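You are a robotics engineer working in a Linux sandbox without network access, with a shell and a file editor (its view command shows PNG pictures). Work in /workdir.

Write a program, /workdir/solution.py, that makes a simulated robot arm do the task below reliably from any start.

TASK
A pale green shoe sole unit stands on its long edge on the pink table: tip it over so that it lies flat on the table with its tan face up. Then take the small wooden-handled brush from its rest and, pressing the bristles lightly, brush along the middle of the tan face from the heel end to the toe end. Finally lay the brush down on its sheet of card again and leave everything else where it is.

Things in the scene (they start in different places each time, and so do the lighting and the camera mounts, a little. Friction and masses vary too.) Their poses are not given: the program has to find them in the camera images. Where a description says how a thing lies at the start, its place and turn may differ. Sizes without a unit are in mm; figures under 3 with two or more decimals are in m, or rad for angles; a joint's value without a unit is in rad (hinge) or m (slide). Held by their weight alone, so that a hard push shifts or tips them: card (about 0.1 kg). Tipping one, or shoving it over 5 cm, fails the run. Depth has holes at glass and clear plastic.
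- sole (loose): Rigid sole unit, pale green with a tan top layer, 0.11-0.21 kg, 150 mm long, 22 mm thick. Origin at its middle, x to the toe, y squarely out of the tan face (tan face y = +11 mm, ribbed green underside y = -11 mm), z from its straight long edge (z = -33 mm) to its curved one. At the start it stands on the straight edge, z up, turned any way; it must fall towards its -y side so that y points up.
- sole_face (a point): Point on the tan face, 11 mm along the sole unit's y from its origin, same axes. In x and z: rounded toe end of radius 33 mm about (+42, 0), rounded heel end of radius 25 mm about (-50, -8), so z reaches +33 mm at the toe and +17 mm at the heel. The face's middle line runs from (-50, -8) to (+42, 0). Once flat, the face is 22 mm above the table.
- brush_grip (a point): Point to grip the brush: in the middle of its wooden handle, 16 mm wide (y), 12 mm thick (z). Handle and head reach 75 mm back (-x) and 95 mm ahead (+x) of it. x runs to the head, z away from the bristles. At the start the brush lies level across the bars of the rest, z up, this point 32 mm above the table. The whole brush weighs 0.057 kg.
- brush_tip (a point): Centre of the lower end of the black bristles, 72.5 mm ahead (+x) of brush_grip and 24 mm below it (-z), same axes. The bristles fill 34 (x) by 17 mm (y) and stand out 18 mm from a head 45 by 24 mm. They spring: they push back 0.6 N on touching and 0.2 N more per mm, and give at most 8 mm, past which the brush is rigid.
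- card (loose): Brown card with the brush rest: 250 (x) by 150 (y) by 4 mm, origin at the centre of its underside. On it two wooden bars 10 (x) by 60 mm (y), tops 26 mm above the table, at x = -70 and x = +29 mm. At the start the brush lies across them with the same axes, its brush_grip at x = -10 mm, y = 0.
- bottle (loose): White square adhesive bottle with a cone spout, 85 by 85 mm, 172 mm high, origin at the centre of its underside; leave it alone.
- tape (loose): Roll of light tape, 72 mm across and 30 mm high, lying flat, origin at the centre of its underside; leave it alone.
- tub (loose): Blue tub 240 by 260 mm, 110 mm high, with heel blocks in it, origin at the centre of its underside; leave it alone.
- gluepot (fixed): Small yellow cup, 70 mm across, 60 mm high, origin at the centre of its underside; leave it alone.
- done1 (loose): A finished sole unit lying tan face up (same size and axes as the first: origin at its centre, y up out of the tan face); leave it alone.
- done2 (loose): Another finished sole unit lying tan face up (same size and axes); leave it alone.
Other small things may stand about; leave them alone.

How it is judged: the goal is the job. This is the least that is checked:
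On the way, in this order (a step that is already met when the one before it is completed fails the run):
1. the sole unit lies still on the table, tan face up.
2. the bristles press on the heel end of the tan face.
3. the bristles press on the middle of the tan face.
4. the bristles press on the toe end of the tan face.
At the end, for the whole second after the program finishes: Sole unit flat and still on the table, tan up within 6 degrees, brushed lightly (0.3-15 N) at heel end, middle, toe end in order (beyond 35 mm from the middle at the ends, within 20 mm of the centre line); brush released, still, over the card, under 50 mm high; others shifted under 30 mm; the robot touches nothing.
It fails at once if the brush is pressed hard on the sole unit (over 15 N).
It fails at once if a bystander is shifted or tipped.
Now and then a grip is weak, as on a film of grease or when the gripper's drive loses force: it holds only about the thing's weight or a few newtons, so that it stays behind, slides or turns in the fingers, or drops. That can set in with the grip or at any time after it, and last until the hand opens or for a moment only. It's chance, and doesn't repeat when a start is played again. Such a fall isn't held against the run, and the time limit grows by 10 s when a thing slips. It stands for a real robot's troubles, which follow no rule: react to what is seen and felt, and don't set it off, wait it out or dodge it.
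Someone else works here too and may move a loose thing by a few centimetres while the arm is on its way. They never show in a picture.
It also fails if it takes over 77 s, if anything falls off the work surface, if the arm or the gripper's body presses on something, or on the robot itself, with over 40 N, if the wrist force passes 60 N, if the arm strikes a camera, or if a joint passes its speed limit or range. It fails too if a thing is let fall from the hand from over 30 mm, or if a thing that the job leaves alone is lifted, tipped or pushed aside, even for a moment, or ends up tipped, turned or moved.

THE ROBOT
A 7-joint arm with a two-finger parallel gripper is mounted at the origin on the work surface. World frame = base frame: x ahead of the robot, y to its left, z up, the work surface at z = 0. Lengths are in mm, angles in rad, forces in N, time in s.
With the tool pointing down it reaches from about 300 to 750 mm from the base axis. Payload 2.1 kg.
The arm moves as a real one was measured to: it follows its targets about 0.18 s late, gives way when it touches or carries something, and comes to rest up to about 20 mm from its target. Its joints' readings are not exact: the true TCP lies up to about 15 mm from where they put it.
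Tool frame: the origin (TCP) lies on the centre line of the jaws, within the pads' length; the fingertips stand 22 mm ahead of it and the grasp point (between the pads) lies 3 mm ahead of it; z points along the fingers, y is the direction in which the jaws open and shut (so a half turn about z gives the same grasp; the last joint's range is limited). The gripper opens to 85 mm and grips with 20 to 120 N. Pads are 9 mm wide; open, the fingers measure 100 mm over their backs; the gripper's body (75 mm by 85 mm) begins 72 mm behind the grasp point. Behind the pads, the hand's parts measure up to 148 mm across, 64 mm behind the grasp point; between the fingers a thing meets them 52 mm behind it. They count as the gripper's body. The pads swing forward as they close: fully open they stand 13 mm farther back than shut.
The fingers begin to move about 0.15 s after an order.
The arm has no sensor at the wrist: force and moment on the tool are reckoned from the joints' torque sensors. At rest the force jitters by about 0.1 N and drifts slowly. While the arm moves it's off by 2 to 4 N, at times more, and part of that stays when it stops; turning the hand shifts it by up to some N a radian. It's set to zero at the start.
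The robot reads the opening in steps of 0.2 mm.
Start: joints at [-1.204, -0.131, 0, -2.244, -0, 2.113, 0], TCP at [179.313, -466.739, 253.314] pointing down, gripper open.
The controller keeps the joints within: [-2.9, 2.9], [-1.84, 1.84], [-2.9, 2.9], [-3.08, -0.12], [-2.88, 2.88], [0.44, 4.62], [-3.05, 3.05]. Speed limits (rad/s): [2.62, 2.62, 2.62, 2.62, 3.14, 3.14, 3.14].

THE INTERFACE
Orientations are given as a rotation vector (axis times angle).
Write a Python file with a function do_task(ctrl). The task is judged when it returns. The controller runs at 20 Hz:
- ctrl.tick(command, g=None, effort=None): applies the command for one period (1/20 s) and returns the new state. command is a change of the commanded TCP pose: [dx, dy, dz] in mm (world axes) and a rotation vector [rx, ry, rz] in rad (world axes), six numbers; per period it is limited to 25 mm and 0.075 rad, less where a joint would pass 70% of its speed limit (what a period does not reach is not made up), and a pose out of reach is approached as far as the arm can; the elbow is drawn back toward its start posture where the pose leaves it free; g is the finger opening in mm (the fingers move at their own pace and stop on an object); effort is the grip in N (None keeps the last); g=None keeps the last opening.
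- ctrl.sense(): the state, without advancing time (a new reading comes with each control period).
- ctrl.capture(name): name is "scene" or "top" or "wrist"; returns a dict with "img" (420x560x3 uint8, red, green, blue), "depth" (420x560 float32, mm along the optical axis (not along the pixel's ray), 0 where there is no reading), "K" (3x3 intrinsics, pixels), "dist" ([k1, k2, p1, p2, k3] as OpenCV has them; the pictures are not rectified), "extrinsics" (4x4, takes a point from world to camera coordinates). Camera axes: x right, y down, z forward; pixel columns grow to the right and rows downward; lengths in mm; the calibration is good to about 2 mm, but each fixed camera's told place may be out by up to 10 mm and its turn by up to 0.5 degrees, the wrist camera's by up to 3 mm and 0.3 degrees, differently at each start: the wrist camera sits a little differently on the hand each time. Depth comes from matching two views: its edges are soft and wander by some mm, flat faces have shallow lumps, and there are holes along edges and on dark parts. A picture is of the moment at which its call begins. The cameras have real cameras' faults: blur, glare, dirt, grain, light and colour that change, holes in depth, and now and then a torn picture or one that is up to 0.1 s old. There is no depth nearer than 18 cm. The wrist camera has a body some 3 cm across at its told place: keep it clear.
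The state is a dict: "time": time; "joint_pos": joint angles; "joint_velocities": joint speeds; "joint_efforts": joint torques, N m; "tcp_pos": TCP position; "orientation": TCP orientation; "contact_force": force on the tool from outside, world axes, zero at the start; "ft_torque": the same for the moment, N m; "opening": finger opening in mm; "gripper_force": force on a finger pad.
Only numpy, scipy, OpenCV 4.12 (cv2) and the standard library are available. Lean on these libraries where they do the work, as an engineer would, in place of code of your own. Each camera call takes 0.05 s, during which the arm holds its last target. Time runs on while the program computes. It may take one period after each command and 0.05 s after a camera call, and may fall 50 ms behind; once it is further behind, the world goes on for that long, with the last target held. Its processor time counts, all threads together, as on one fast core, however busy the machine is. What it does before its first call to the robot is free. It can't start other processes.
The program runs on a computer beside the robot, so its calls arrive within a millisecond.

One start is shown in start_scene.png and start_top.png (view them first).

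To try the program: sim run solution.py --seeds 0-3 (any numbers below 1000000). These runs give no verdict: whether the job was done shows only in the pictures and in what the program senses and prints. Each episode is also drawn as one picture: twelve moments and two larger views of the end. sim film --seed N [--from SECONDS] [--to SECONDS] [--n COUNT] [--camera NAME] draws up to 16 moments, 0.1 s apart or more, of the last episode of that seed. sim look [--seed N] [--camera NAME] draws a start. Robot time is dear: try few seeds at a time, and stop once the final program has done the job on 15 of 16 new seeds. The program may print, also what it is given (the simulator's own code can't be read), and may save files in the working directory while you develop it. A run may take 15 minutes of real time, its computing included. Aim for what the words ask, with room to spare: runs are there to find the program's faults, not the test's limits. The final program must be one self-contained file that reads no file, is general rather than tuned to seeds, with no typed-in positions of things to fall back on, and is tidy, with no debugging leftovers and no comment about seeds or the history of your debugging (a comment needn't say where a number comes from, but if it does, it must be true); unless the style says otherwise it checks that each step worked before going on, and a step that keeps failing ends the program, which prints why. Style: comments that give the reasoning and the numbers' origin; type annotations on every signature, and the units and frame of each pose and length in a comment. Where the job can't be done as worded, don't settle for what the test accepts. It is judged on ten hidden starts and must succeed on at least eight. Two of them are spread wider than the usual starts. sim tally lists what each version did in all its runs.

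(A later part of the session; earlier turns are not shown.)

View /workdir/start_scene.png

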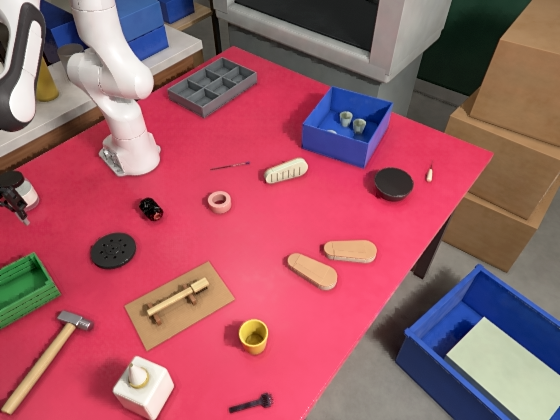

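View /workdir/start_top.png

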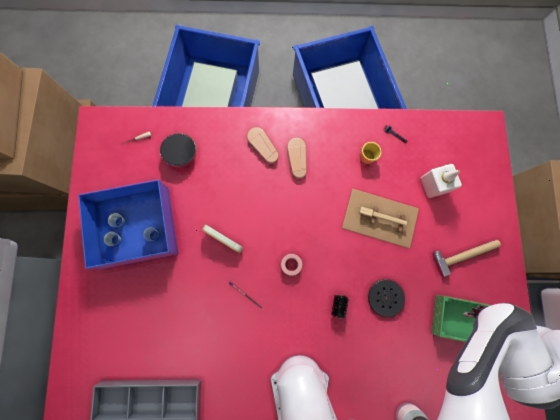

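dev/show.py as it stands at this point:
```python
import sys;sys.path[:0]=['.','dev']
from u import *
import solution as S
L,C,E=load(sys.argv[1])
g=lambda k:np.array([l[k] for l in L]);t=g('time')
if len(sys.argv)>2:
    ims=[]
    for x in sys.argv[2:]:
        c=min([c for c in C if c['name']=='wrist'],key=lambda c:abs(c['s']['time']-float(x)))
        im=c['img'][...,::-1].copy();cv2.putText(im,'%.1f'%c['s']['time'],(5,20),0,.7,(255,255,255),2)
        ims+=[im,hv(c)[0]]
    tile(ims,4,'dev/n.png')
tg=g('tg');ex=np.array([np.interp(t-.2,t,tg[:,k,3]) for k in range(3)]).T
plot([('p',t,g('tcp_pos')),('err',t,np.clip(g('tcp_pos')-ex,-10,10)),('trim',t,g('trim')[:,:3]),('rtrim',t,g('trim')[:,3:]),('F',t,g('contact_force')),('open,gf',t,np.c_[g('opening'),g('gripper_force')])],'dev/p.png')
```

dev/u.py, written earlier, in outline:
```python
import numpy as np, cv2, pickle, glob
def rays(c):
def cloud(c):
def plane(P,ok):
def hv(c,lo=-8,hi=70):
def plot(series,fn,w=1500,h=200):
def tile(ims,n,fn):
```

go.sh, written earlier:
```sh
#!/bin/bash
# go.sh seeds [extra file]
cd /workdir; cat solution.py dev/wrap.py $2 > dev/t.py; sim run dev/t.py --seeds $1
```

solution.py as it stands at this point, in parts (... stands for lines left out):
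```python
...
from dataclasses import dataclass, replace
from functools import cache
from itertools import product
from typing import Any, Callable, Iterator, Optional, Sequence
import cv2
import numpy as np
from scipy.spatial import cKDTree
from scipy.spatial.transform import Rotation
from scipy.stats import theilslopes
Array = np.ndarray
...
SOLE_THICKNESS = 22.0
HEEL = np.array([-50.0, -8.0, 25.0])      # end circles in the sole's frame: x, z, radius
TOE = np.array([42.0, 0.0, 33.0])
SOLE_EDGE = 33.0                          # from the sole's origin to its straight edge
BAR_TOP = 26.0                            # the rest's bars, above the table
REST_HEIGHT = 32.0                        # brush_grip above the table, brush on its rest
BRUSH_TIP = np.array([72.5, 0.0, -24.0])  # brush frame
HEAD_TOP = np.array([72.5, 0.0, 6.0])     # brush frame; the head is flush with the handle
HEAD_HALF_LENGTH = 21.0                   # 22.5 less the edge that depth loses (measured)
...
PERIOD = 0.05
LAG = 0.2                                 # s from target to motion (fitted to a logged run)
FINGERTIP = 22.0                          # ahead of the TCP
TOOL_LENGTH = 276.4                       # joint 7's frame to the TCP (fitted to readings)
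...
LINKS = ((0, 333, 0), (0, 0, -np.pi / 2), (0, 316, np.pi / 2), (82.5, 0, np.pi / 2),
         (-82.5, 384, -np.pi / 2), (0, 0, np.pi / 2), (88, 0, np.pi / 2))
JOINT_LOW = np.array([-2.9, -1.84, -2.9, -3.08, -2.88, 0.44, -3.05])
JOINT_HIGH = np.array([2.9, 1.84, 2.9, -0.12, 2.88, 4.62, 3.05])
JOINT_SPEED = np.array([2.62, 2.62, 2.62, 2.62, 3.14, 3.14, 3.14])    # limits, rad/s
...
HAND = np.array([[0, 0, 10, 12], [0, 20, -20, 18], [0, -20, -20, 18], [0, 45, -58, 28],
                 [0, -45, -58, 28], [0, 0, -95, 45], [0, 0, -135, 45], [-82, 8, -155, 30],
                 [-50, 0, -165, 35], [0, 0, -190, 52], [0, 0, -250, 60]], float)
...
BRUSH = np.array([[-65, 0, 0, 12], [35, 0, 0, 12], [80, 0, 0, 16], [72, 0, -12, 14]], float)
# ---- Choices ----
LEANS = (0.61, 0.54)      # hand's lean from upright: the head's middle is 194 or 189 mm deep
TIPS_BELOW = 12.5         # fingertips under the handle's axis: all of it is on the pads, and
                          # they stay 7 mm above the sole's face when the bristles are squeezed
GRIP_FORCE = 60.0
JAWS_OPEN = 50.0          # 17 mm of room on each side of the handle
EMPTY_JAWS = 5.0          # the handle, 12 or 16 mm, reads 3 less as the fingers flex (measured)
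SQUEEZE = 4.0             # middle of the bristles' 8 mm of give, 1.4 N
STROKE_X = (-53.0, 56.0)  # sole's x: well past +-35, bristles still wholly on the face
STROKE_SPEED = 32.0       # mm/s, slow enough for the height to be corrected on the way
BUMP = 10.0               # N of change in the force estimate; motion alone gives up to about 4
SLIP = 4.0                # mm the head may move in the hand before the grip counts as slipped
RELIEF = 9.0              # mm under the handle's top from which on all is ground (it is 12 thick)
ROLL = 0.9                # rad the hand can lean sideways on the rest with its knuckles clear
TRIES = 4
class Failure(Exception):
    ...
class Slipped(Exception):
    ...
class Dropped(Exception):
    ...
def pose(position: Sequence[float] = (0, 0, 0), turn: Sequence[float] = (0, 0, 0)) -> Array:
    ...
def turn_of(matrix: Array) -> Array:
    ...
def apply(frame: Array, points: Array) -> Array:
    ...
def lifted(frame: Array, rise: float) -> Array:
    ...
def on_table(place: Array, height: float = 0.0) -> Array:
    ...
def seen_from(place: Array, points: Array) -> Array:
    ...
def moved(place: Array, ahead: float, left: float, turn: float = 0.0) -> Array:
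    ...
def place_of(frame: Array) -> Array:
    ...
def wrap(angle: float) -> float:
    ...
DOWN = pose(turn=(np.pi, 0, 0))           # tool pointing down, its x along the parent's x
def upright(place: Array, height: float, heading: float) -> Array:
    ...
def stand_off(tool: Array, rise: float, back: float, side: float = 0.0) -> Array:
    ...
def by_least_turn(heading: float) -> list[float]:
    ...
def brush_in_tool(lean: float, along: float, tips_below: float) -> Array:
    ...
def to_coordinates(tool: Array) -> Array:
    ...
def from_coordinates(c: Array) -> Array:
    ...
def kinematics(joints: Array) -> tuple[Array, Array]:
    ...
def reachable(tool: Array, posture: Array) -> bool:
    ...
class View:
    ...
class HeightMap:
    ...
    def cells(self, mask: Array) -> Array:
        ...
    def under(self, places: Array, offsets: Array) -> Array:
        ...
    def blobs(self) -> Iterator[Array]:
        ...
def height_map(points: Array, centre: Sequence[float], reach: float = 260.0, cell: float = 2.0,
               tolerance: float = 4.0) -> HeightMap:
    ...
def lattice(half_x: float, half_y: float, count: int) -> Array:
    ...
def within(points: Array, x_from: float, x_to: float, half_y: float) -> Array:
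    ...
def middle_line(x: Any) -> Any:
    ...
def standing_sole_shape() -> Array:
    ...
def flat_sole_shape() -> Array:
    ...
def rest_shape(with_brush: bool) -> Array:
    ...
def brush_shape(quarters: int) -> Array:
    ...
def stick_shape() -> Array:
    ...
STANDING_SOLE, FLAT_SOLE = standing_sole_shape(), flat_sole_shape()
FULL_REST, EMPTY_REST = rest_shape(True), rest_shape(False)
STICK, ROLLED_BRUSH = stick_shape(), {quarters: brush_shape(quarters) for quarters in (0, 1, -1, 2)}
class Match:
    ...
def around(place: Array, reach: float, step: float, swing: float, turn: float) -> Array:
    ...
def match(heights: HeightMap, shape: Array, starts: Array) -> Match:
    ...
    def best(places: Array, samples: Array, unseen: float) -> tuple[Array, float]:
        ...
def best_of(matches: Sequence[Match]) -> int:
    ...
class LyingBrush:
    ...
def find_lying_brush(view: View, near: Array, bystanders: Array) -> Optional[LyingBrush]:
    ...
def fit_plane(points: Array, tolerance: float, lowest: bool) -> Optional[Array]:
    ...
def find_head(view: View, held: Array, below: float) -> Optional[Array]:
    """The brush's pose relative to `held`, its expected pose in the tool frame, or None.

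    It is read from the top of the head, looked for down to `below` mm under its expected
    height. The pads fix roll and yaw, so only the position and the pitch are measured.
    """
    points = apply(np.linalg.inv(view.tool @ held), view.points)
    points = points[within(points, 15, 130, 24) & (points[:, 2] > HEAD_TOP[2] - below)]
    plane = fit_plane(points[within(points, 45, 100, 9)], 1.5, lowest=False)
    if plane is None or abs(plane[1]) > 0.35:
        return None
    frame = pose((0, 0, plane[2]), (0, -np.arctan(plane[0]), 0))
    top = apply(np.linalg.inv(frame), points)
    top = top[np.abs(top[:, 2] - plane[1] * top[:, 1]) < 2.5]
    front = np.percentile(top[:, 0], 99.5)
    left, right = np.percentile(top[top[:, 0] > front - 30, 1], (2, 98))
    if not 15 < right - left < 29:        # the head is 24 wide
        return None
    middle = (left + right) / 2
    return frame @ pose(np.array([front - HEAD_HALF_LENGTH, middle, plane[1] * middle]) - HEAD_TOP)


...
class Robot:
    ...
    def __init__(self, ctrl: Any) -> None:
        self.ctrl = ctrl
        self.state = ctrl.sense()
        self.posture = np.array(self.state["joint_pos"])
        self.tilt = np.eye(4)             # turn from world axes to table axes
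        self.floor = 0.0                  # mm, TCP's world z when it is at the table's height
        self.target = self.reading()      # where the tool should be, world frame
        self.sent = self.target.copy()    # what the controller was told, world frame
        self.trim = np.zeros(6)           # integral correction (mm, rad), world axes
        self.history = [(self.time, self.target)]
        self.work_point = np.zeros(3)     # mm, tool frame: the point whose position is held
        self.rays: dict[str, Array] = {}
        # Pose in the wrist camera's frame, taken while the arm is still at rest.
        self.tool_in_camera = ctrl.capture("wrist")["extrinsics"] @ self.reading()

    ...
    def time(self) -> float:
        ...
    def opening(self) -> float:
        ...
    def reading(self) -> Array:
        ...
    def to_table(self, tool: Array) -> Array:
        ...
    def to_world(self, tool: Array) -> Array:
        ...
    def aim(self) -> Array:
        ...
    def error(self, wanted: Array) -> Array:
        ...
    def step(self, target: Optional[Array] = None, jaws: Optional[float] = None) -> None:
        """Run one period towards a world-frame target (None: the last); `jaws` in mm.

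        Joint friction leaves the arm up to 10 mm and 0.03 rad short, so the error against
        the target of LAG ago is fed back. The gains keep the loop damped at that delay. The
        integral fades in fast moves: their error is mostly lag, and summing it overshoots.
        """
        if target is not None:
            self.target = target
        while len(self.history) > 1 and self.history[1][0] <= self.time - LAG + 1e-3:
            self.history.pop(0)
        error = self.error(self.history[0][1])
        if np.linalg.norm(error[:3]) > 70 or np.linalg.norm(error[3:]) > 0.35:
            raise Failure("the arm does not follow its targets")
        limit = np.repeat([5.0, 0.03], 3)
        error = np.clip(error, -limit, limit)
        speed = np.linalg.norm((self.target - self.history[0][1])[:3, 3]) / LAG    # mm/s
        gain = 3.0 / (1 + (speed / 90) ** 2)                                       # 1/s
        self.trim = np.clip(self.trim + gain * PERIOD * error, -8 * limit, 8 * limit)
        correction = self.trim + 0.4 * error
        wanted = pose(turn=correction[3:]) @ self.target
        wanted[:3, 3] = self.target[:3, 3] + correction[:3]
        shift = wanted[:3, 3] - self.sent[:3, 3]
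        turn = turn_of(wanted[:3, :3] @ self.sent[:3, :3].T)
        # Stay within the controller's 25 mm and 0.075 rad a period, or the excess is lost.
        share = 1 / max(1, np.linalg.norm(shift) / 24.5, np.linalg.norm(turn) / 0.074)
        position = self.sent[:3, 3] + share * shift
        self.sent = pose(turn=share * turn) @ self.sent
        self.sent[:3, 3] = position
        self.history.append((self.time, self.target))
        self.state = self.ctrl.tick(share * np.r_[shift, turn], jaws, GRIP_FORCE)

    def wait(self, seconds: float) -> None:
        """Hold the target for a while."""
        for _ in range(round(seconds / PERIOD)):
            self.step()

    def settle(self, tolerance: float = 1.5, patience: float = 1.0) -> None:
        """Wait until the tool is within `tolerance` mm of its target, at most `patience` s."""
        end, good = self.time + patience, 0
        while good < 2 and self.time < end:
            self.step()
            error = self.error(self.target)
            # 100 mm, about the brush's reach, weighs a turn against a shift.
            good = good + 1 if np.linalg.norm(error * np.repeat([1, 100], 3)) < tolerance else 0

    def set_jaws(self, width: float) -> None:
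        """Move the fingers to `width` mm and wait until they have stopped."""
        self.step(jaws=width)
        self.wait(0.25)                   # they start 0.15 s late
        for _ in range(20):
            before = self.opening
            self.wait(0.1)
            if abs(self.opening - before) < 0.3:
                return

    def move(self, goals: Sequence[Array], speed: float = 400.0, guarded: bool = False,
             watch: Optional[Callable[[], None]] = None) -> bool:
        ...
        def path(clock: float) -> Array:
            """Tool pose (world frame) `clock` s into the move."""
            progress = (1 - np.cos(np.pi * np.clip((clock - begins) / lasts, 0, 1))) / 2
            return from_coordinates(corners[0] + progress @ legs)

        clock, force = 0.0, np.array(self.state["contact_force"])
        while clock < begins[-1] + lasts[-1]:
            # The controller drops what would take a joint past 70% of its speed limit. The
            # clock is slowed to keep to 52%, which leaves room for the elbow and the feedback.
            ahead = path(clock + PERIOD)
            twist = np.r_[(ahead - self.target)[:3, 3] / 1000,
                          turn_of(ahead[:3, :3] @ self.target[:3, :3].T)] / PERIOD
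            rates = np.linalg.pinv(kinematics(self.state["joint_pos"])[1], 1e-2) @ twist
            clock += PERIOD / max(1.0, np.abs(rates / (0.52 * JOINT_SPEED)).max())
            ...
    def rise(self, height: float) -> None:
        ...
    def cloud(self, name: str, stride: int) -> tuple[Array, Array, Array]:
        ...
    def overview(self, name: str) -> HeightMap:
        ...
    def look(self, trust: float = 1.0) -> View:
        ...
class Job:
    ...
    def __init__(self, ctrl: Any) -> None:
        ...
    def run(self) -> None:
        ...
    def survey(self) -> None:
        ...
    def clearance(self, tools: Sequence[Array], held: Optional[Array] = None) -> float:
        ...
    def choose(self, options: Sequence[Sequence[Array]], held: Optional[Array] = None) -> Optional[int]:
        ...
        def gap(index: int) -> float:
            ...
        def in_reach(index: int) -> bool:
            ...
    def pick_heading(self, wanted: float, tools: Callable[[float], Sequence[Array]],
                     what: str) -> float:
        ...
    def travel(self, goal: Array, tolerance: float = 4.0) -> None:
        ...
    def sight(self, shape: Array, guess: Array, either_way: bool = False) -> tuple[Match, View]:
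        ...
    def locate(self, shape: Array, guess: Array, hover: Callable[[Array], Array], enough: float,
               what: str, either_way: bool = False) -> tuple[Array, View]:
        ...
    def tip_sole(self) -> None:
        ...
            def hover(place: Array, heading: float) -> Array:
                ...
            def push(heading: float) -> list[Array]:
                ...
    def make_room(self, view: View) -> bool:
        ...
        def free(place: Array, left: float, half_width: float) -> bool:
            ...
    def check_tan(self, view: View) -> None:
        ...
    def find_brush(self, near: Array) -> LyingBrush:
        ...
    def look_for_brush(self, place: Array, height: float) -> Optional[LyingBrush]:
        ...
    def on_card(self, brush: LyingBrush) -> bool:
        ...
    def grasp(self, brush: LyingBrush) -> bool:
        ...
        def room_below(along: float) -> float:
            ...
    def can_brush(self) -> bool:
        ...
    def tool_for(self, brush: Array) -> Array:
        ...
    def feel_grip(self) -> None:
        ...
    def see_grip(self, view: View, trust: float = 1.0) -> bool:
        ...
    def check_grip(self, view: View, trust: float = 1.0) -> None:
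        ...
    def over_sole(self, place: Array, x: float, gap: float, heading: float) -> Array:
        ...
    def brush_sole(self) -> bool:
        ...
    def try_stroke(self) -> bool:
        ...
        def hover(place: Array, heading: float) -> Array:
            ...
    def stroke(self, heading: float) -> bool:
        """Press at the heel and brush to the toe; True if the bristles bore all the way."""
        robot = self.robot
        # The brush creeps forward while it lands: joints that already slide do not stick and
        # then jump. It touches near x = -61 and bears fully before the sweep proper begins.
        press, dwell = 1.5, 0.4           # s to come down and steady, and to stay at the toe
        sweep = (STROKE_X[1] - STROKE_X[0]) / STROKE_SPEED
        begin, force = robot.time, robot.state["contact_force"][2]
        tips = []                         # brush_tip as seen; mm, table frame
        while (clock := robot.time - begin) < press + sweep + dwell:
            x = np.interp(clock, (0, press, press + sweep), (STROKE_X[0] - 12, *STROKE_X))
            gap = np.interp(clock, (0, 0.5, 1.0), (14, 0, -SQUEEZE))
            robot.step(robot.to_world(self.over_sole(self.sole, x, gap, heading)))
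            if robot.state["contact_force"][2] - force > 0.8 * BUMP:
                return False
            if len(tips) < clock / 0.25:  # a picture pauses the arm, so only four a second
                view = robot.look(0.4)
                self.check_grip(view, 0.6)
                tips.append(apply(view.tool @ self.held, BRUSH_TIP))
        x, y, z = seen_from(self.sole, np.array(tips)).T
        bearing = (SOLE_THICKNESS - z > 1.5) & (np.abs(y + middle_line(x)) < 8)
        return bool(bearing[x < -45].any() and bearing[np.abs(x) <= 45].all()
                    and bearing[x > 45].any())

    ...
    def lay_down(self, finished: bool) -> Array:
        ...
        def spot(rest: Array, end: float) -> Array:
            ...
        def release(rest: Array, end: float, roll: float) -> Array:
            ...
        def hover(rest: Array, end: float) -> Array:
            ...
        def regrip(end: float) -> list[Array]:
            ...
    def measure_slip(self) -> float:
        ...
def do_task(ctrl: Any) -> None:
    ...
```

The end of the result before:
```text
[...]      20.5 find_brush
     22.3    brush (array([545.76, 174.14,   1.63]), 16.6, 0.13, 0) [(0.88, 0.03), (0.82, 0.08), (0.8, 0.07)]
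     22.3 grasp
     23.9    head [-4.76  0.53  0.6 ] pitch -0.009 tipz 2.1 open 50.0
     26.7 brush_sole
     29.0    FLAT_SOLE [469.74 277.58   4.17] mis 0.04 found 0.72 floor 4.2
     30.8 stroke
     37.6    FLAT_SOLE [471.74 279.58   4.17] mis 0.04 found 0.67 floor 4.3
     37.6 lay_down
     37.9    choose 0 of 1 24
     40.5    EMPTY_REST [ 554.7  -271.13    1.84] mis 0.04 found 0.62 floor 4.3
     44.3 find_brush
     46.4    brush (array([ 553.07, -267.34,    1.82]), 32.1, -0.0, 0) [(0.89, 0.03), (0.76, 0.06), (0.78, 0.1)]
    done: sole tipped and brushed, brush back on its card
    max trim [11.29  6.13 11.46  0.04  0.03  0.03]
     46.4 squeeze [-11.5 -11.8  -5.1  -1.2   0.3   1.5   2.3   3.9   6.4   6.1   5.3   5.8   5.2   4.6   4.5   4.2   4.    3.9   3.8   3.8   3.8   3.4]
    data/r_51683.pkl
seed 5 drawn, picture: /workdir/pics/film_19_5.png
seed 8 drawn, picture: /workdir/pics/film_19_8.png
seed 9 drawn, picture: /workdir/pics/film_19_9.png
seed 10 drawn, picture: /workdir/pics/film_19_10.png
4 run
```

```bash
cd /workdir; python3 dev/show.py data/r_15260.pkl 36.2 36.5; python3 - <<'E'
import sys;sys.path[:0]=['.','dev']
from u import *
import solution as S
np.set_printoptions(suppress=True,precision=2,linewidth=160)
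for f in ('data/r_29911.pkl','data/r_15260.pkl'):
  L,C,E=load(f);print(f)
  for l in L:
    r=np.abs(l['joint_velocities'])/S.JOINT_SPEED
    if r.max()>.6: print(round(l['time'],2),l['joint_velocities'],l['joint_pos'])
E
```

View /workdir/dev/n.png

```text
data/r_29911.pkl
12.48 [-0.41  0.13  0.32 -0.62  1.98  1.35 -1.91] [ 0.16  0.19  0.3  -2.23  0.16  2.58  2.22]
12.53 [-0.56  0.2   0.51 -0.56  2.13  1.25 -2.11] [ 0.13  0.2   0.32 -2.26  0.27  2.64  2.12]
12.58 [-0.68  0.27  0.66 -0.46  2.19  1.1  -2.21] [ 0.1   0.21  0.35 -2.29  0.38  2.7   2.01]
12.63 [-0.78  0.33  0.79 -0.33  2.18  0.93 -2.25] [ 0.07  0.23  0.39 -2.31  0.49  2.75  1.9 ]
12.68 [-0.85  0.37  0.89 -0.2   2.13  0.76 -2.24] [ 0.03  0.24  0.43 -2.32  0.59  2.79  1.78]
12.73 [-0.9   0.41  0.95 -0.09  2.05  0.59 -2.2 ] [-0.02  0.26  0.48 -2.33  0.7   2.83  1.67]
12.78 [-0.86  0.43  0.9   0.    1.86  0.45 -2.06] [-0.06  0.28  0.52 -2.33  0.8   2.85  1.56]
data/r_15260.pkl
24.29 [-0.74  0.1   0.38 -0.43  1.88  0.57 -2.07] [ 0.2   0.27  0.13 -2.1   0.26  2.45  1.74]
24.34 [-0.81  0.17  0.42 -0.37  1.89  0.43 -2.14] [ 0.16  0.27  0.15 -2.12  0.35  2.48  1.63]
24.39 [-0.83  0.23  0.43 -0.28  1.81  0.26 -2.11] [ 0.12  0.28  0.18 -2.14  0.45  2.5   1.52]
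24.44 [-0.82  0.28  0.43 -0.18  1.68  0.09 -2.01] [ 0.08  0.3   0.2  -2.15  0.53  2.5   1.42]
```

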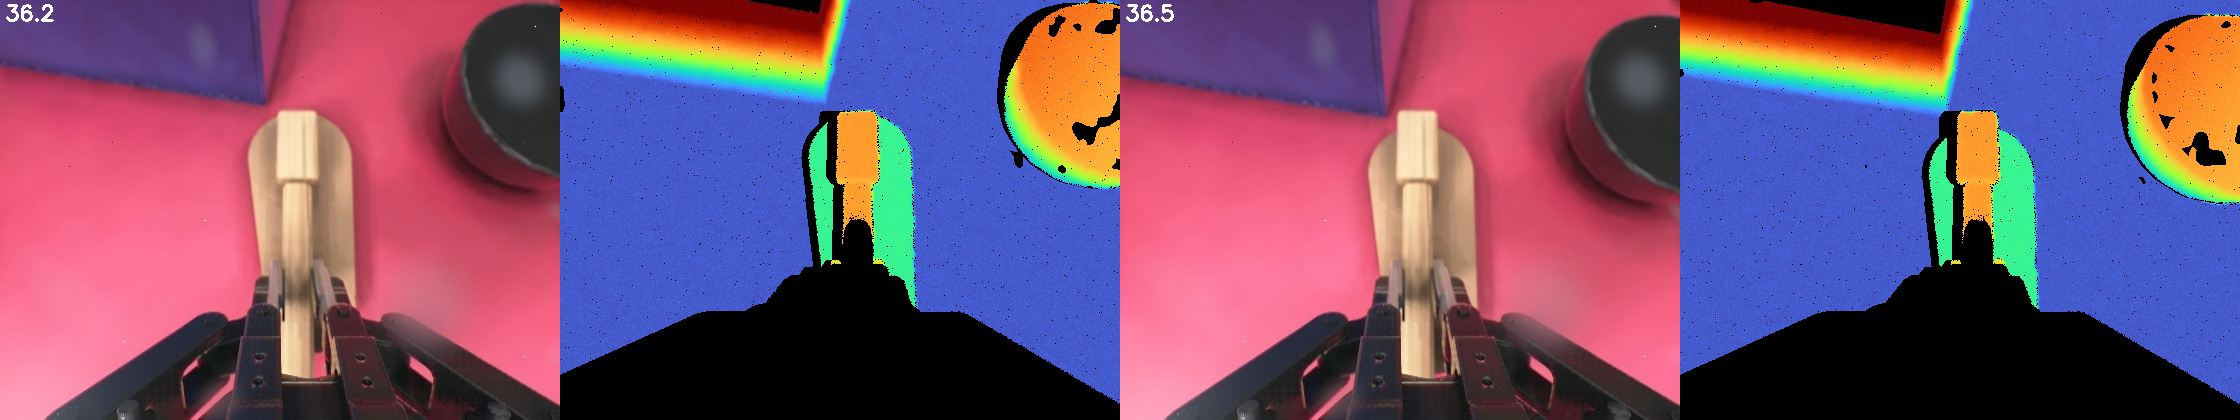

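```bash
cd /workdir; python3 - <<'E'
s=open('solution.py').read()
def rep(a,b):
    global s
    assert s.count(a)==1,(s.count(a),a)
    s=s.replace(a,b)
rep('''    front = np.percentile(top[:, 0], 99.5)
''','''    # A tall thing close by crosses the same plane: keep only the largest connected patch.
    patches = height_map(top, (70, 0), 70)
    labels = cv2.connectedComponents(np.isfinite(patches.grid).astype(np.uint8))[1]
    column, row = np.rint((top[:, :2] - patches.corner) / patches.cell).astype(int).T
    label = labels[row.clip(0, len(labels) - 1), column.clip(0, len(labels) - 1)]
    top = top[label == np.bincount(label).argmax()]
    front = np.percentile(top[:, 0], 99.5)
''')
rep("keep to 52%","keep to 45%");rep("0.52 * JOINT_SPEED","0.45 * JOINT_SPEED")
rep("-8 * limit, 8 * limit","-12 * limit, 12 * limit")
rep("SQUEEZE = 4.0             # middle of the bristles' 8 mm of give, 1.4 N","SQUEEZE = 3.5             # of the bristles' 8 mm of give: 1.3 N, with room for 3 mm of overshoot")
rep("(SOLE_THICKNESS - z > 1.5)","(SOLE_THICKNESS - z > 1)")
open('solution.py','w').write(s)
E
cat > dev/room.py <<'E'
_mr=Job.make_room;_F=[]
def _m(s,view):
    if not _F:
        p=lattice(15,12,1500)+(20,-62);_F.append(apply(on_table(s.sole),np.c_[p,np.full(len(p),20.)]))
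    r=_mr(s,replace(view,points=np.vstack([view.points,_F[0]])));print('make_room',r,s.sole);return r
Job.make_room=_m
E
cat > dev/back.py <<'E'
_ts=Job.tip_sole
def _t(s):
    global LEANS
    r=s.robot;b=s.find_brush(s.rest);s.rest=place_of(b.axis);L0=LEANS;LEANS=()
    s.grasp(b);LEANS=L0
    sg=1
    r.move([lifted(r.aim(),70)])
    r.move([s.tool_for(on_table(moved(s.rest,0,55),95)@pose(turn=(-1.35,0,0)))]);r.settle()
    r.set_jaws(50);s.held=None;r.move([r.aim()@pose((0,0,-35))])
    b=s.find_brush(s.rest)
    if b.quarters in(1,-1):
        b.quarters*=-1;s.grasp(b);s.lay_down(True)
    print('SETUP DONE')
    rest=s.rest.copy()
    for i in range(4):
        b=s.find_brush(rest)
        if b.quarters==0: break
        s.grasp(b);s.lay_down(False)
    raise Failure('test over')
Job.tip_sole=_t
E
dev/go.sh 11 dev/room.py; dev/go.sh 6 dev/back.py
```

```text
seed 11: ran (46.94 s, 1.39 s of it while the program computed)
  peaks (forces smoothed over 0.04 s; joint_speed as a share of its limit): {'wrist_N': 3.7, 'joint_speed': 0.43}
  printed:
      0.4 survey [522.   133.5    3.16] [ 403.83 -235.74    1.31]
      0.4 tip_sole
      4.3    STANDING_SOLE [542.5  132.     3.15] mis 0.06 found 0.86 floor 6.7
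    the sole would fall on something: moving it first
      4.3    choose 1 of 2 100
    make_room True [542.95  87.     3.15]
     14.5    STANDING_SOLE [540.95  83.5    3.17] mis 0.06 found 0.85 floor 7.4
    make_room False [540.95  83.5    3.17]
     15.7    STANDING_SOLE [541.45  84.     3.17] mis 0.06 found 0.89 floor 7.2
     19.6    FLAT_SOLE [543.13 129.48   3.11] mis 0.03 found 0.93 floor 7.4
     19.6 find_brush
     21.9    brush (array([ 418.3 , -240.42,    1.33]), 32.2, -0.0, 0) [(0.84, 0.03), (0.73, 0.06), (0.74, 0.07)]
     21.9 grasp
     23.5    head [-6.49  0.61 -0.06] pitch -0.009 tipz 8.1 open 50.0
     26.2 brush_sole
     26.2    choose 2 of 24 52
     28.8    FLAT_SOLE [539.63 123.98   3.07] mis 0.04 found 0.57 floor 3.1
     30.4 stroke
     37.2    FLAT_SOLE [540.13 123.98   3.07] mis 0.04 found 0.64 floor 3.2
     37.2 lay_down
     39.3    EMPTY_REST [ 413.8  -244.42    1.3 ] mis 0.04 found 0.48 floor 2.1
     43.4 find_brush
     45.4    brush (array([ 415.86, -237.62,    1.31]), 32.2, -0.0, 0) [(0.85, 0.03), (0.78, 0.06), (0.76, 0.08)]
    done: sole tipped and brushed, brush back on its card
    max trim [12.93  5.97 11.1   0.03  0.03  0.07]
     45.4 squeeze [-11.7 -12.   -7.   -0.7   0.8   3.    4.7   5.    4.3   3.8   3.8   3.6   3.4   3.3   3.3   3.2   3.    3.    3.    3.    3.1   2.8]
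    data/r_56166.pkl
seed 11 drawn, picture: /workdir/pics/film_20_11.png
1 run
seed 6: ran (26.02 s, 0.82 s of it while the program computed)
  peaks (forces smoothed over 0.04 s; joint_speed as a share of its limit): {'wrist_N': 3.52, 'joint_speed': 0.7}
  printed:
      0.5 survey [ 526.46 -161.22    2.5 ] [512.14 226.56   1.36]
      0.5 tip_sole
      0.5 find_brush
      4.9    brush (array([525.1 , 228.77,   1.37]), 32.3, -0.01, 0) [(0.88, 0.03), (0.79, 0.07), (0.81, 0.09)]
      4.9 grasp
     14.1 find_brush
     17.3    brush None [(0.48, 0.12), (0.45, 0.12), (0.39, 0.1)]
     17.5    brush (array([492.64, 236.77,   1.6 ]), 27.7, -0.12, -1) [(0.83, 0.03), (0.62, 0.1), (0.53, 0.08)]
     17.5 grasp
     21.7 lay_down
     22.2    choose None of 1 False
     22.2    choose 1 of 2 100
    stopped: the arm does not follow its targets
    max trim [13.96 16.44 23.43  0.17  0.36  0.11]
     24.7 squeeze []
    data/r_49599.pkl
seed 6 drawn, picture: /workdir/pics/film_21_6.png
1 run
```

```bash
cd /workdir; python3 dev/show.py data/r_49599.pkl 17.1 17.4; python3 - <<'E'
import sys;sys.path[:0]=['.','dev']
from u import *
import solution as S
np.set_printoptions(suppress=True,precision=2,linewidth=200)
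L,C,E=load('data/r_49599.pkl')
for l in L[::3]:
    if l['time']>21.5 or 9<l['time']<13: print(round(l['time'],2),l['joint_pos'],l['tcp_pos'],S.to_coordinates(l['tg']),l['trim'][3:])
E
```

View /workdir/pics/film_21_6.png

View /workdir/dev/n.png

```text
9.03 [ 0.3   0.33  0.11 -2.16 -0.09  2.52  2.25] [527.19 229.21  75.6 ] [525.11 228.83  73.37   0.03   0.    -1.77] [ 0.01 -0.    0.01]
9.18 [ 0.31  0.32  0.11 -2.16 -0.09  2.51  2.25] [525.46 229.06  78.29] [525.11 228.83  83.9    0.03   0.    -1.77] [0.01 0.   0.01]
9.33 [ 0.31  0.32  0.1  -2.16 -0.08  2.5   2.25] [523.81 228.48  79.32] [525.11 228.83 109.15   0.03   0.    -1.77] [0.01 0.   0.01]
9.48 [ 0.31  0.29  0.1  -2.16 -0.07  2.46  2.24] [522.42 226.81  94.58] [525.11 228.83 133.93   0.03   0.    -1.77] [0.01 0.   0.01]
9.63 [ 0.32  0.23  0.1  -2.15 -0.06  2.4   2.23] [523.03 226.37 124.74] [525.11 228.83 143.37   0.03   0.    -1.77] [0.01 0.   0.01]
9.78 [ 0.32  0.19  0.1  -2.15 -0.06  2.36  2.23] [522.92 227.08 147.82] [523.7  229.11 142.55   0.06   0.    -1.77] [0.01 0.   0.01]
9.93 [ 0.33  0.18  0.09 -2.15 -0.06  2.37  2.23] [523.08 229.77 152.58] [519.61 229.94 140.16   0.14   0.    -1.77] [0.01 0.01 0.01]
10.08 [ 0.36  0.17  0.08 -2.2  -0.12  2.46  2.28] [526.39 231.21 144.3 ] [513.19 231.24 136.42   0.28   0.    -1.77] [ 0.01 -0.    0.01]
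10.23 [ 0.4   0.15  0.05 -2.3  -0.36  2.62  2.5 ] [526.23 230.19 133.62] [505.81 232.74 132.11   0.44   0.    -1.77] [ 0.01 -0.01  0.  ]
10.38 [ 0.44  0.12  0.02 -2.4  -0.68  2.74  2.82] [512.86 233.87 127.29] [501.16 233.68 129.4    0.54   0.    -1.77] [ 0.02 -0.02  0.  ]
10.53 [ 0.6   0.09 -0.14 -2.45 -0.83  2.78  2.98] [500.66 232.98 126.43] [497.76 234.37 127.41   0.61   0.    -1.77] [ 0.02 -0.03 -0.  ]
10.68 [ 0.86  0.08 -0.39 -2.46 -0.85  2.79  3.  ] [499.29 231.43 130.04] [494.6  235.01 125.57   0.68   0.    -1.77] [ 0.02 -0.05 -0.  ]
10.83 [ 1.13  0.08 -0.66 -2.47 -0.85  2.8   3.01] [497.27 230.44 131.32] [491.53 235.63 123.77   0.75   0.    -1.77] [ 0.01 -0.06 -0.  ]
10.98 [ 1.4   0.1  -0.93 -2.5  -0.84  2.84  3.02] [490.62 229.7  126.  ] [488.55 236.24 122.04   0.81   0.01  -1.77] [ 0.   -0.07 -0.01]
11.13 [ 1.66  0.17 -1.18 -2.54 -0.78  2.91  3.02] [481.02 230.03 115.48] [485.55 236.85 120.28   0.87   0.01  -1.77] [-0.01 -0.08 -0.01]
11.28 [ 1.84  0.3  -1.33 -2.57 -0.68  3.    3.02] [476.02 234.05 110.2 ] [481.59 237.65 117.97   0.96   0.01  -1.78] [-0.02 -0.1  -0.01]
11.43 [ 1.96  0.46 -1.39 -2.61 -0.55  3.1   3.02] [475.26 241.16 109.77] [476.61 238.66 115.07   1.07   0.01  -1.78] [-0.03 -0.11 -0.  ]
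11.58 [ 2.04  0.66 -1.39 -2.65 -0.38  3.21  3.01] [473.37 244.89 108.19] [471.71 239.65 112.21   1.17   0.01  -1.78] [-0.05 -0.12  0.01]
11.73 [ 2.11  0.85 -1.34 -2.69 -0.19  3.29  3.01] [471.32 243.36 106.55] [466.62 240.68 109.24   1.28   0.01  -1.78] [-0.06 -0.13  0.01]
11.88 [ 2.17  1.03 -1.27 -2.72  0.    3.34  3.  ] [467.73 240.83 103.66] [463.03 241.41 107.15   1.36   0.01  -1.78] [-0.07 -0.14  0.02]
12.03 [ 2.24  1.19 -1.2  -2.73  0.16  3.35  3.  ] [464.28 239.19 102.49] [462.12 241.59 106.62   1.38   0.01  -1.78] [-0.08 -0.16  0.03]
12.18 [ 2.28  1.29 -1.16 -2.73  0.23  3.35  3.  ] [464.87 239.14 106.82] [462.12 241.59 106.62   1.38   0.01  -1.78] [-0.07 -0.17  0.03]
12.33 [ 2.29  1.33 -1.15 -2.73  0.28  3.36  3.  ] [467.44 238.69 111.65] [462.12 241.59 106.62   1.38   0.01  -1.78] [-0.06 -0.18  0.03]
12.48 [ 2.29  1.33 -1.14 -2.73  0.32  3.36  3.  ] [466.79 237.99 110.81] [462.12 241.59 106.62   1.38   0.01  -1.78] [-0.05 -0.2   0.03]
12.63 [ 2.3   1.34 -1.12 -2.73  0.35  3.36  3.  ] [463.73 238.77 107.38] [462.12 241.59 106.62   1.38   0.01  -1.78] [-0.05 -0.21  0.03]
12.78 [ 2.31  1.36 -1.1  -2.73  0.38  3.36  3.  ] [461.36 241.32 106.65] [462.12 241.59 106.62   1.38   0.01  -1.78] [-0.06 -0.22  0.03]
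12.93 [ 2.32  1.38 -1.1  -2.73  0.4   3.36  3.  ] [461.13 241.73 108.22] [462.12 241.59 106.62   1.38   0.01  -1.78] [-0.06 -0.24  0.02]
21.62 [ 0.72  0.32 -0.23 -2.2  -0.06  2.49  2.08] [493.6  239.18  66.32] [492.6  237.87  68.55   0.02  -0.11  -1.54] [ 0.03 -0.3   0.01]
21.77 [ 0.71  0.31 -0.22 -2.2  -0.07  2.48  2.08] [494.2  239.19  74.19] [492.6  237.87  69.78   0.02  -0.11  -1.54] [ 0.03 -0.3   0.01]
21.92 [ 0.7   0.31 -0.21 -2.2  -0.07  2.47  2.09] [493.85 238.36  74.49] [492.6  237.87  85.72   0.02  -0.11  -1.54] [ 0.03 -0.3   0.01]
22.07 [ 0.69  0.3  -0.21 -2.2  -0.08  2.46  2.09] [492.12 237.55  77.8 ] [492.6  237.87 107.47   0.02  -0.11  -1.54] [ 0.03 -0.3   0.01]
22.22 [ 0.69  0.26 -0.2  -2.19 -0.09  2.41  2.09] [492.25 238.56  95.85] [492.6  237.87 116.4    0.02  -0.11  -1.54] [ 0.03 -0.3   0.01]
22.37 [ 0.68  0.22 -0.19 -2.19 -0.09  2.37  2.09] [493.54 239.54 117.26] [492.63 237.87 122.46   0.02  -0.11  -1.54] [ 0.03 -0.3   0.01]
22.52 [ 0.67  0.2  -0.19 -2.19 -0.1   2.35  2.1 ] [493.22 238.19 127.88] [493.27 237.93 122.9    0.02  -0.11  -1.52] [ 0.03 -0.3   0.01]
22.67 [ 0.66  0.2  -0.18 -2.19 -0.11  2.35  2.1 ] [493.05 237.32 128.38] [494.78 238.06 122.9    0.02  -0.11  -1.47] [ 0.02 -0.3   0.01]
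22.82 [ 0.66  0.2  -0.17 -2.19 -0.13  2.35  2.09] [492.6  237.78 127.28] [497.15 238.28 122.9    0.02  -0.11  -1.39] [ 0.03 -0.29  0.02]
22.97 [ 0.65  0.2  -0.15 -2.19 -0.16  2.35  2.04] [491.87 238.07 125.09] [500.32 238.57 122.9    0.02  -0.1   -1.29] [ 0.04 -0.29  0.03]
23.12 [ 0.64  0.21 -0.14 -2.18 -0.18  2.35  1.95] [493.21 236.16 123.58] [504.24 238.92 122.9    0.02  -0.1   -1.17] [ 0.05 -0.29  0.04]
23.27 [ 0.63  0.21 -0.13 -2.18 -0.21  2.36  1.85] [499.17 235.13 124.16] [508.82 239.34 122.9    0.01  -0.09  -1.03] [ 0.06 -0.29  0.05]
23.42 [ 0.62  0.22 -0.12 -2.17 -0.25  2.37  1.73] [505.64 236.99 124.56] [513.97 239.8  122.9    0.01  -0.09  -0.86] [ 0.07 -0.28  0.06]
23.57 [ 0.61  0.23 -0.11 -2.16 -0.29  2.39  1.6 ] [511.74 239.55 123.83] [519.61 240.31 122.9    0.01  -0.08  -0.69] [ 0.09 -0.27  0.07]
23.72 [ 0.6   0.24 -0.1  -2.16 -0.33  2.41  1.46] [519.08 240.72 122.83] [525.61 240.86 122.9    0.01  -0.08  -0.5 ] [ 0.1  -0.25  0.08]
23.87 [ 0.59  0.25 -0.09 -2.16 -0.38  2.44  1.3 ] [528.37 241.62 123.18] [531.87 241.43 122.9    0.    -0.07  -0.3 ] [ 0.11 -0.24  0.09]
24.02 [ 0.58  0.25 -0.08 -2.17 -0.42  2.49  1.14] [537.95 243.29 124.21] [538.26 242.   122.9    0.    -0.06  -0.1 ] [ 0.12 -0.23  0.09]
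24.17 [ 0.56  0.25 -0.07 -2.19 -0.48  2.55  0.98] [544.63 244.47 122.68] [544.65 242.58 122.9   -0.    -0.05   0.1 ] [ 0.13 -0.22  0.1 ]
24.32 [ 0.54  0.25 -0.07 -2.21 -0.52  2.62  0.81] [549.98 244.74 119.65] [550.93 243.15 122.9   -0.    -0.05   0.3 ] [ 0.14 -0.21  0.1 ]
24.47 [ 0.52  0.25 -0.06 -2.24 -0.55  2.7   0.63] [555.59 244.76 117.89] [556.87 243.69 122.9   -0.01  -0.04   0.49] [ 0.15 -0.2   0.11]
24.62 [ 0.48  0.25 -0.05 -2.26 -0.57  2.77  0.45] [560.84 244.92 118.39] [562.38 244.19 122.9   -0.01  -0.03   0.66] [ 0.16 -0.19  0.11]
```

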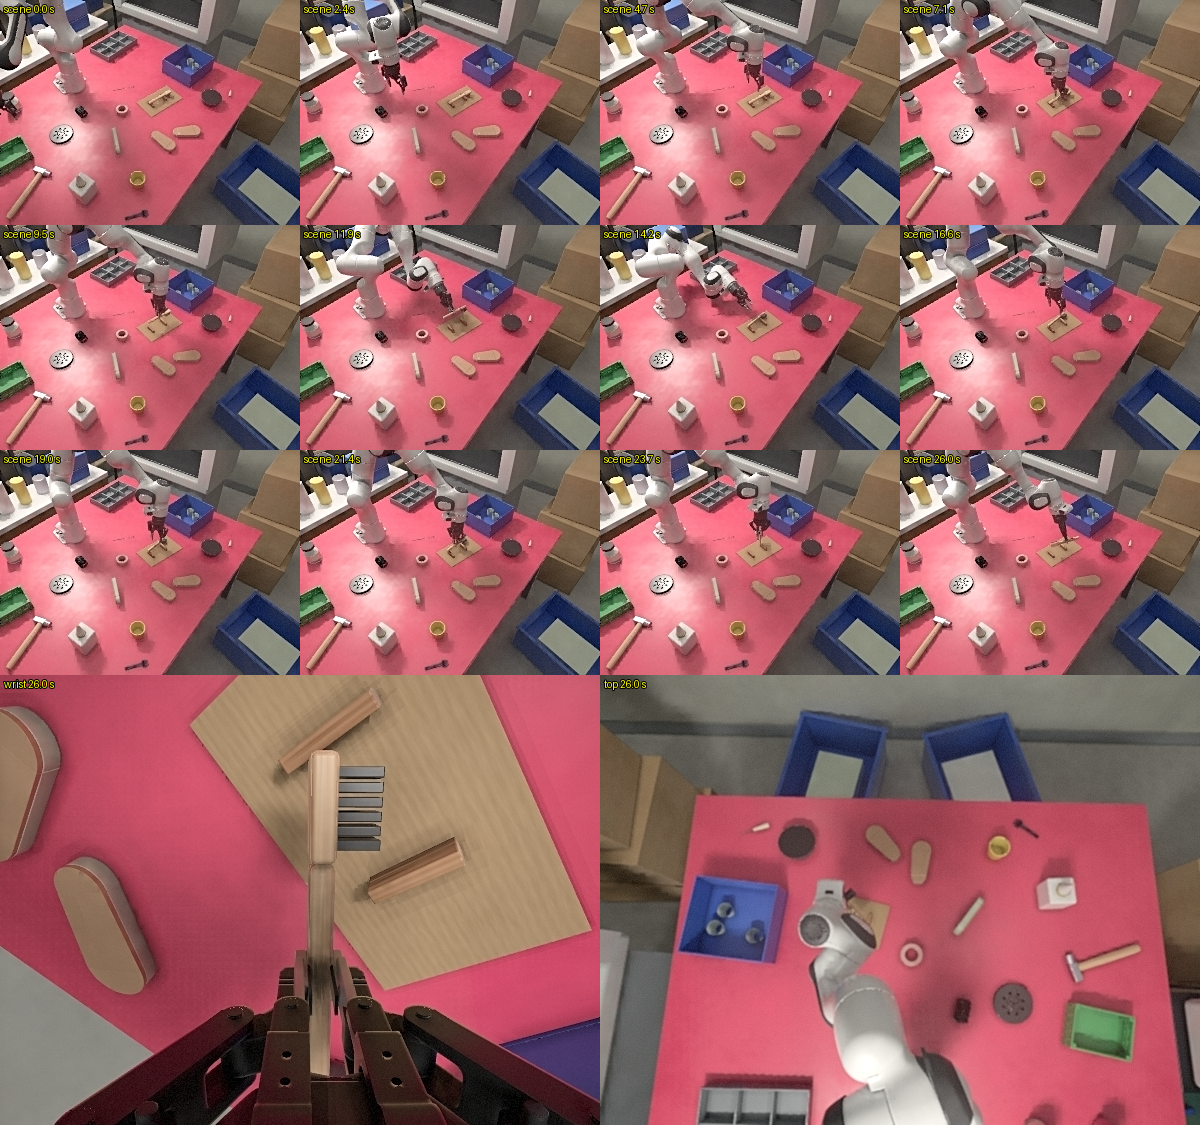

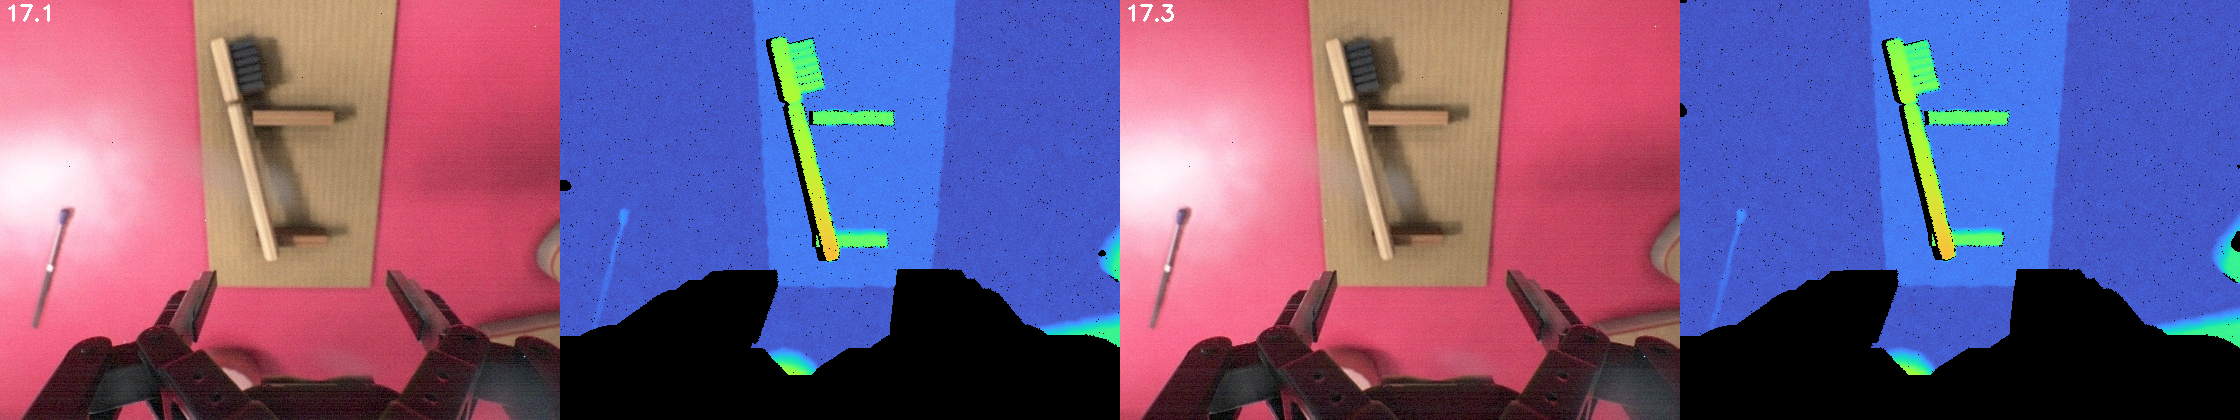

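```bash
cd /workdir; python3 - <<'E'
s=open('solution.py').read()
def rep(a,b):
    global s
    assert s.count(a)==1,(s.count(a),a)
    s=s.replace(a,b)
rep("# integral correction (mm, rad), world axes","# integral correction: mm in world axes, rad in tool axes")
rep('''        error = np.clip(error, -limit, limit)
''','''        # A turn that the controller has dropped stays fixed to the tool, so its trim must too.
        error = np.clip(np.r_[error[:3], error[3:] @ self.target[:3, :3]], -limit, limit)
''')
rep('''        wanted = pose(turn=correction[3:]) @ self.target
''','''        wanted = self.target @ pose(turn=correction[3:])
''')
a=s.index("    def settle(");b=s.index("    def set_jaws")
s=s[:a]+'''    def settle(self, tolerance: float = 1.5, patience: float = 1.0) -> None:
        """Wait until the tool is within `tolerance` mm of its target.

        Sticking joints can hold out for long, so after `patience` s, 4 mm more will do.
        """
        begin, good = self.time, 0
        while good < 2 and self.time < begin + patience + 2:
            self.step()
            # 100 mm, about the brush's reach, weighs a turn against a shift.
            error = np.linalg.norm(self.error(self.target) * np.repeat([1, 100], 3))
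            good = good + 1 if error < tolerance + 4 * (self.time > begin + patience - 0.1) else 0

'''+s[b:]
open('solution.py','w').write(s)
E
cat > dev/off3.py <<'E'
import sys;sys.path[:0]=['.','dev']
import solution as S,pickle,numpy as np,time,glob,cv2
from u import *
np.set_printoptions(suppress=True,precision=2,linewidth=200)
om=S.match;M=[]
def m(*a): r=om(*a);M.append((a[0],r));return r
S.match=m
for f in glob.glob('data/r_*.pkl'):
    L,C,E=load(f)
    class F:
        c=C[0]
        def sense(s): return s.c['s']
        def capture(s,n): return s.c if n=='wrist' else C[1+(n=='scene')]
    j=S.Job(F());j.survey()
    for c in C:
        t=c['s']['time'];st=[e[1] for e in E if e[0]<=t]
        if st and st[-1]=='find_brush':
            j.robot.ctrl.c=c;v=j.robot.look();M.clear();t0=time.time()
            b=S.find_lying_brush(v,S.place_of(S.stand_off(v.tool,0,-35)),j.bystanders)
            print(f,round(t,1),round(v.tool[2,3]),M and M[0][1],b and (S.place_of(b.axis),b.quarters),[(round(m.found,2),round(m.misfit,2)) for _,m in sorted(M[1:],key=lambda m:3*m[1].misfit-m[1].found)[:2]],round(time.time()-t0,2))
E
python3 dev/off3.py
```

```text
data/r_40211.pkl 12.3 147 Match(place=array([ 561.05, -196.94,    1.36]), misfit=0.12350105494260788, found=0.8973214285714286) (array([ 558.96, -205.72,    1.36]), 0) [(0.85, 0.03), (0.75, 0.06)] 0.14
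data/r_40211.pkl 41.0 148 Match(place=array([ 559.16, -193.58,    1.37]), misfit=0.11777652055025101, found=0.8928571428571429) (array([ 558.12, -199.37,    1.37]), 0) [(0.83, 0.03), (0.74, 0.06)] 0.1
data/r_29911.pkl 11.7 152 Match(place=array([528.99, 302.46,   1.28]), misfit=0.11582095175981522, found=0.9107142857142857) (array([526.12, 291.38,   1.27]), 0) [(0.84, 0.03), (0.77, 0.06)] 0.12
data/r_29911.pkl 32.5 151 Match(place=array([467.74, -27.97,   1.22]), misfit=0.11928658187389374, found=0.125) None [] 0.04
data/r_29911.pkl 32.6 150 Match(place=array([469.94, -20.14,   1.18]), misfit=0.12708114087581635, found=0.13392857142857142) None [(0.11, 0.29), (0.1, 0.29)] 0.1
data/r_29911.pkl 34.0 281 Match(place=array([463.94, -79.26,   1.45]), misfit=0.0484628789126873, found=0.4017857142857143) None [(0.38, 0.04), (0.34, 0.05)] 0.1
data/r_29911.pkl 34.2 280 Match(place=array([468.25, -49.31,   1.4 ]), misfit=0.09733667224645615, found=0.36607142857142855) None [(0.33, 0.07), (0.3, 0.07)] 0.1
data/r_29911.pkl 35.7 279 Match(place=array([455.75, -86.29,   1.41]), misfit=0.05896134302020073, found=0.7589285714285714) (array([456.15, -88.66,   1.41]), 0) [(0.7, 0.03), (0.67, 0.06)] 0.1
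data/r_29911.pkl 37.2 150 Match(place=array([458.67, -77.39,   1.39]), misfit=0.05297531932592392, found=0.9196428571428571) (array([455.87, -92.72,   1.39]), 0) [(0.85, 0.03), (0.8, 0.08)] 0.11
data/r_29911.pkl 44.1 146 Match(place=array([470.58, -85.32,   1.47]), misfit=0.06046874076128006, found=0.9107142857142857) (array([469.57, -96.27,   1.48]), 0) [(0.88, 0.03), (0.81, 0.08)] 0.1
data/r_29911.pkl 57.8 149 Match(place=array([528.19, 306.33,   1.3 ]), misfit=0.12586544454097748, found=0.8928571428571429) (array([522.97, 288.21,   1.29]), 0) [(0.86, 0.03), (0.78, 0.06)] 0.1
data/r_51683.pkl 12.7 152 Match(place=array([ 552.98, -261.75,    1.89]), misfit=0.12177474796772003, found=0.9196428571428571) (array([ 556.07, -269.76,    1.87]), 0) [(0.85, 0.03), (0.79, 0.06)] 0.09
data/r_51683.pkl 22.1 148 Match(place=array([544.32, 188.79,   1.64]), misfit=0.0569186694920063, found=0.9107142857142857) (array([545.01, 176.31,   1.64]), 0) [(0.87, 0.03), (0.8, 0.07)] 0.09
data/r_51683.pkl 46.2 144 Match(place=array([ 550.86, -258.14,    1.8 ]), misfit=0.11219770461320877, found=0.8883928571428571) (array([ 553.64, -269.37,    1.82]), 0) [(0.89, 0.03), (0.79, 0.07)] 0.1
data/r_30094.pkl 10.6 150 Match(place=array([480.89, 243.23,   1.84]), misfit=0.11528631299734116, found=0.9017857142857143) (array([486.09, 228.61,   1.85]), 0) [(0.85, 0.03), (0.74, 0.06)] 0.1
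data/r_30094.pkl 20.4 148 Match(place=array([464.57, -79.79,   1.67]), misfit=0.1148601844906807, found=0.7008928571428571) (array([465.56, -93.24,   1.73]), -1) [(0.83, 0.06), (0.62, 0.13)] 0.1
data/r_30094.pkl 21.7 152 Match(place=array([464.09, -86.96,   1.7 ]), misfit=0.1311805695295334, found=0.7142857142857143) (array([462.83, -91.88,   1.72]), -1) [(0.83, 0.07), (0.68, 0.15)] 0.09
data/r_30094.pkl 35.4 134 Match(place=array([488.38, 244.59,   1.78]), misfit=0.109659843146801, found=0.9107142857142857) (array([490.46, 236.31,   1.78]), 0) [(0.86, 0.03), (0.79, 0.06)] 0.11
data/r_30094.pkl 58.6 149 Match(place=array([477.24, 248.54,   1.84]), misfit=0.12245947867631912, found=0.9107142857142857) (array([480.4 , 235.9 ,   1.85]), 0) [(0.86, 0.03), (0.77, 0.07)] 0.1
data/r_15260.pkl 13.7 151 Match(place=array([ 551.57, -244.23,    1.49]), misfit=0.11625920236110687, found=0.8839285714285714) (array([ 550.71, -256.2 ,    1.5 ]), 0) [(0.83, 0.03), (0.77, 0.06)] 0.09
data/r_15260.pkl 23.5 147 Match(place=array([556.97, 231.35,   1.6 ]), misfit=0.06639375537633896, found=0.8883928571428571) (array([557.81, 216.86,   1.6 ]), 0) [(0.84, 0.03), (0.78, 0.07)] 0.09
data/r_15260.pkl 46.1 148 Match(place=array([ 548.93, -245.32,    1.49]), misfit=0.11574050784111023, found=0.9017857142857143) (array([ 548.08, -255.28,    1.5 ]), 0) [(0.86, 0.03), (0.77, 0.06)] 0.1
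data/r_15260.pkl 71.5 148 Match(place=array([ 549.39, -247.23,    1.5 ]), misfit=0.12318383902311325, found=0.90625) (array([ 549.13, -254.71,    1.5 ]), 0) [(0.87, 0.03), (0.78, 0.07)] 0.09
data/r_82764.pkl 12.7 153 Match(place=array([ 498.26, -175.88,    1.77]), misfit=0.12643076479434967, found=0.8705357142857143) (array([ 499.73, -180.18,    1.77]), 0) [(0.84, 0.04), (0.67, 0.07)] 0.09
data/r_82764.pkl 36.5 146 Match(place=array([ 493.53, -165.82,    1.77]), misfit=0.12034495174884796, found=0.90625) (array([ 495.51, -174.62,    1.78]), 0) [(0.85, 0.03), (0.75, 0.06)] 0.1
data/r_56166.pkl 21.7 151 Match(place=array([ 420.3 , -231.86,    1.31]), misfit=0.10675156861543655, found=0.8839285714285714) (array([ 418.27, -241.04,    1.31]), 0) [(0.82, 0.03), (0.75, 0.06)] 0.09
data/r_56166.pkl 45.2 147 Match(place=array([ 417.15, -229.86,    1.32]), misfit=0.11616141349077225, found=0.9196428571428571) (array([ 414.71, -240.56,    1.31]), 0) [(0.86, 0.03), (0.78, 0.06)] 0.09
data/r_49599.pkl 4.7 139 Match(place=array([527.77, 242.69,   1.37]), misfit=0.12419996410608292, found=0.9196428571428571) (array([525.73, 232.4 ,   1.37]), 0) [(0.87, 0.03), (0.78, 0.07)] 0.1
data/r_49599.pkl 17.1 142 Match(place=array([491.89, 200.7 ,   1.6 ]), misfit=0.12263666093349457, found=0.46875) None [(0.44, 0.11), (0.38, 0.09)] 0.09
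data/r_49599.pkl 17.3 145 Match(place=array([491.82, 198.03,   1.6 ]), misfit=0.12849898636341095, found=0.4642857142857143) None [(0.45, 0.12), (0.38, 0.09)] 0.09
data/r_3451.pkl 11.6 148 Match(place=array([654.47, 283.31,   1.92]), misfit=0.11288401484489441, found=0.8973214285714286) (array([657.89, 272.91,   1.91]), 0) [(0.83, 0.03), (0.75, 0.06)] 0.11
data/r_3451.pkl 31.9 145 Match(place=array([587.56, 152.52,   1.89]), misfit=0.05725758895277977, found=0.8928571428571429) (array([590.65, 141.51,   1.9 ]), 0) [(0.83, 0.03), (0.79, 0.06)] 0.1
data/r_3451.pkl 44.4 148 Match(place=array([652.39, 280.51,   1.93]), misfit=0.1230357438325882, found=0.9196428571428571) (array([655.86, 270.63,   1.92]), 0) [(0.89, 0.02), (0.8, 0.06)] 0.1
```

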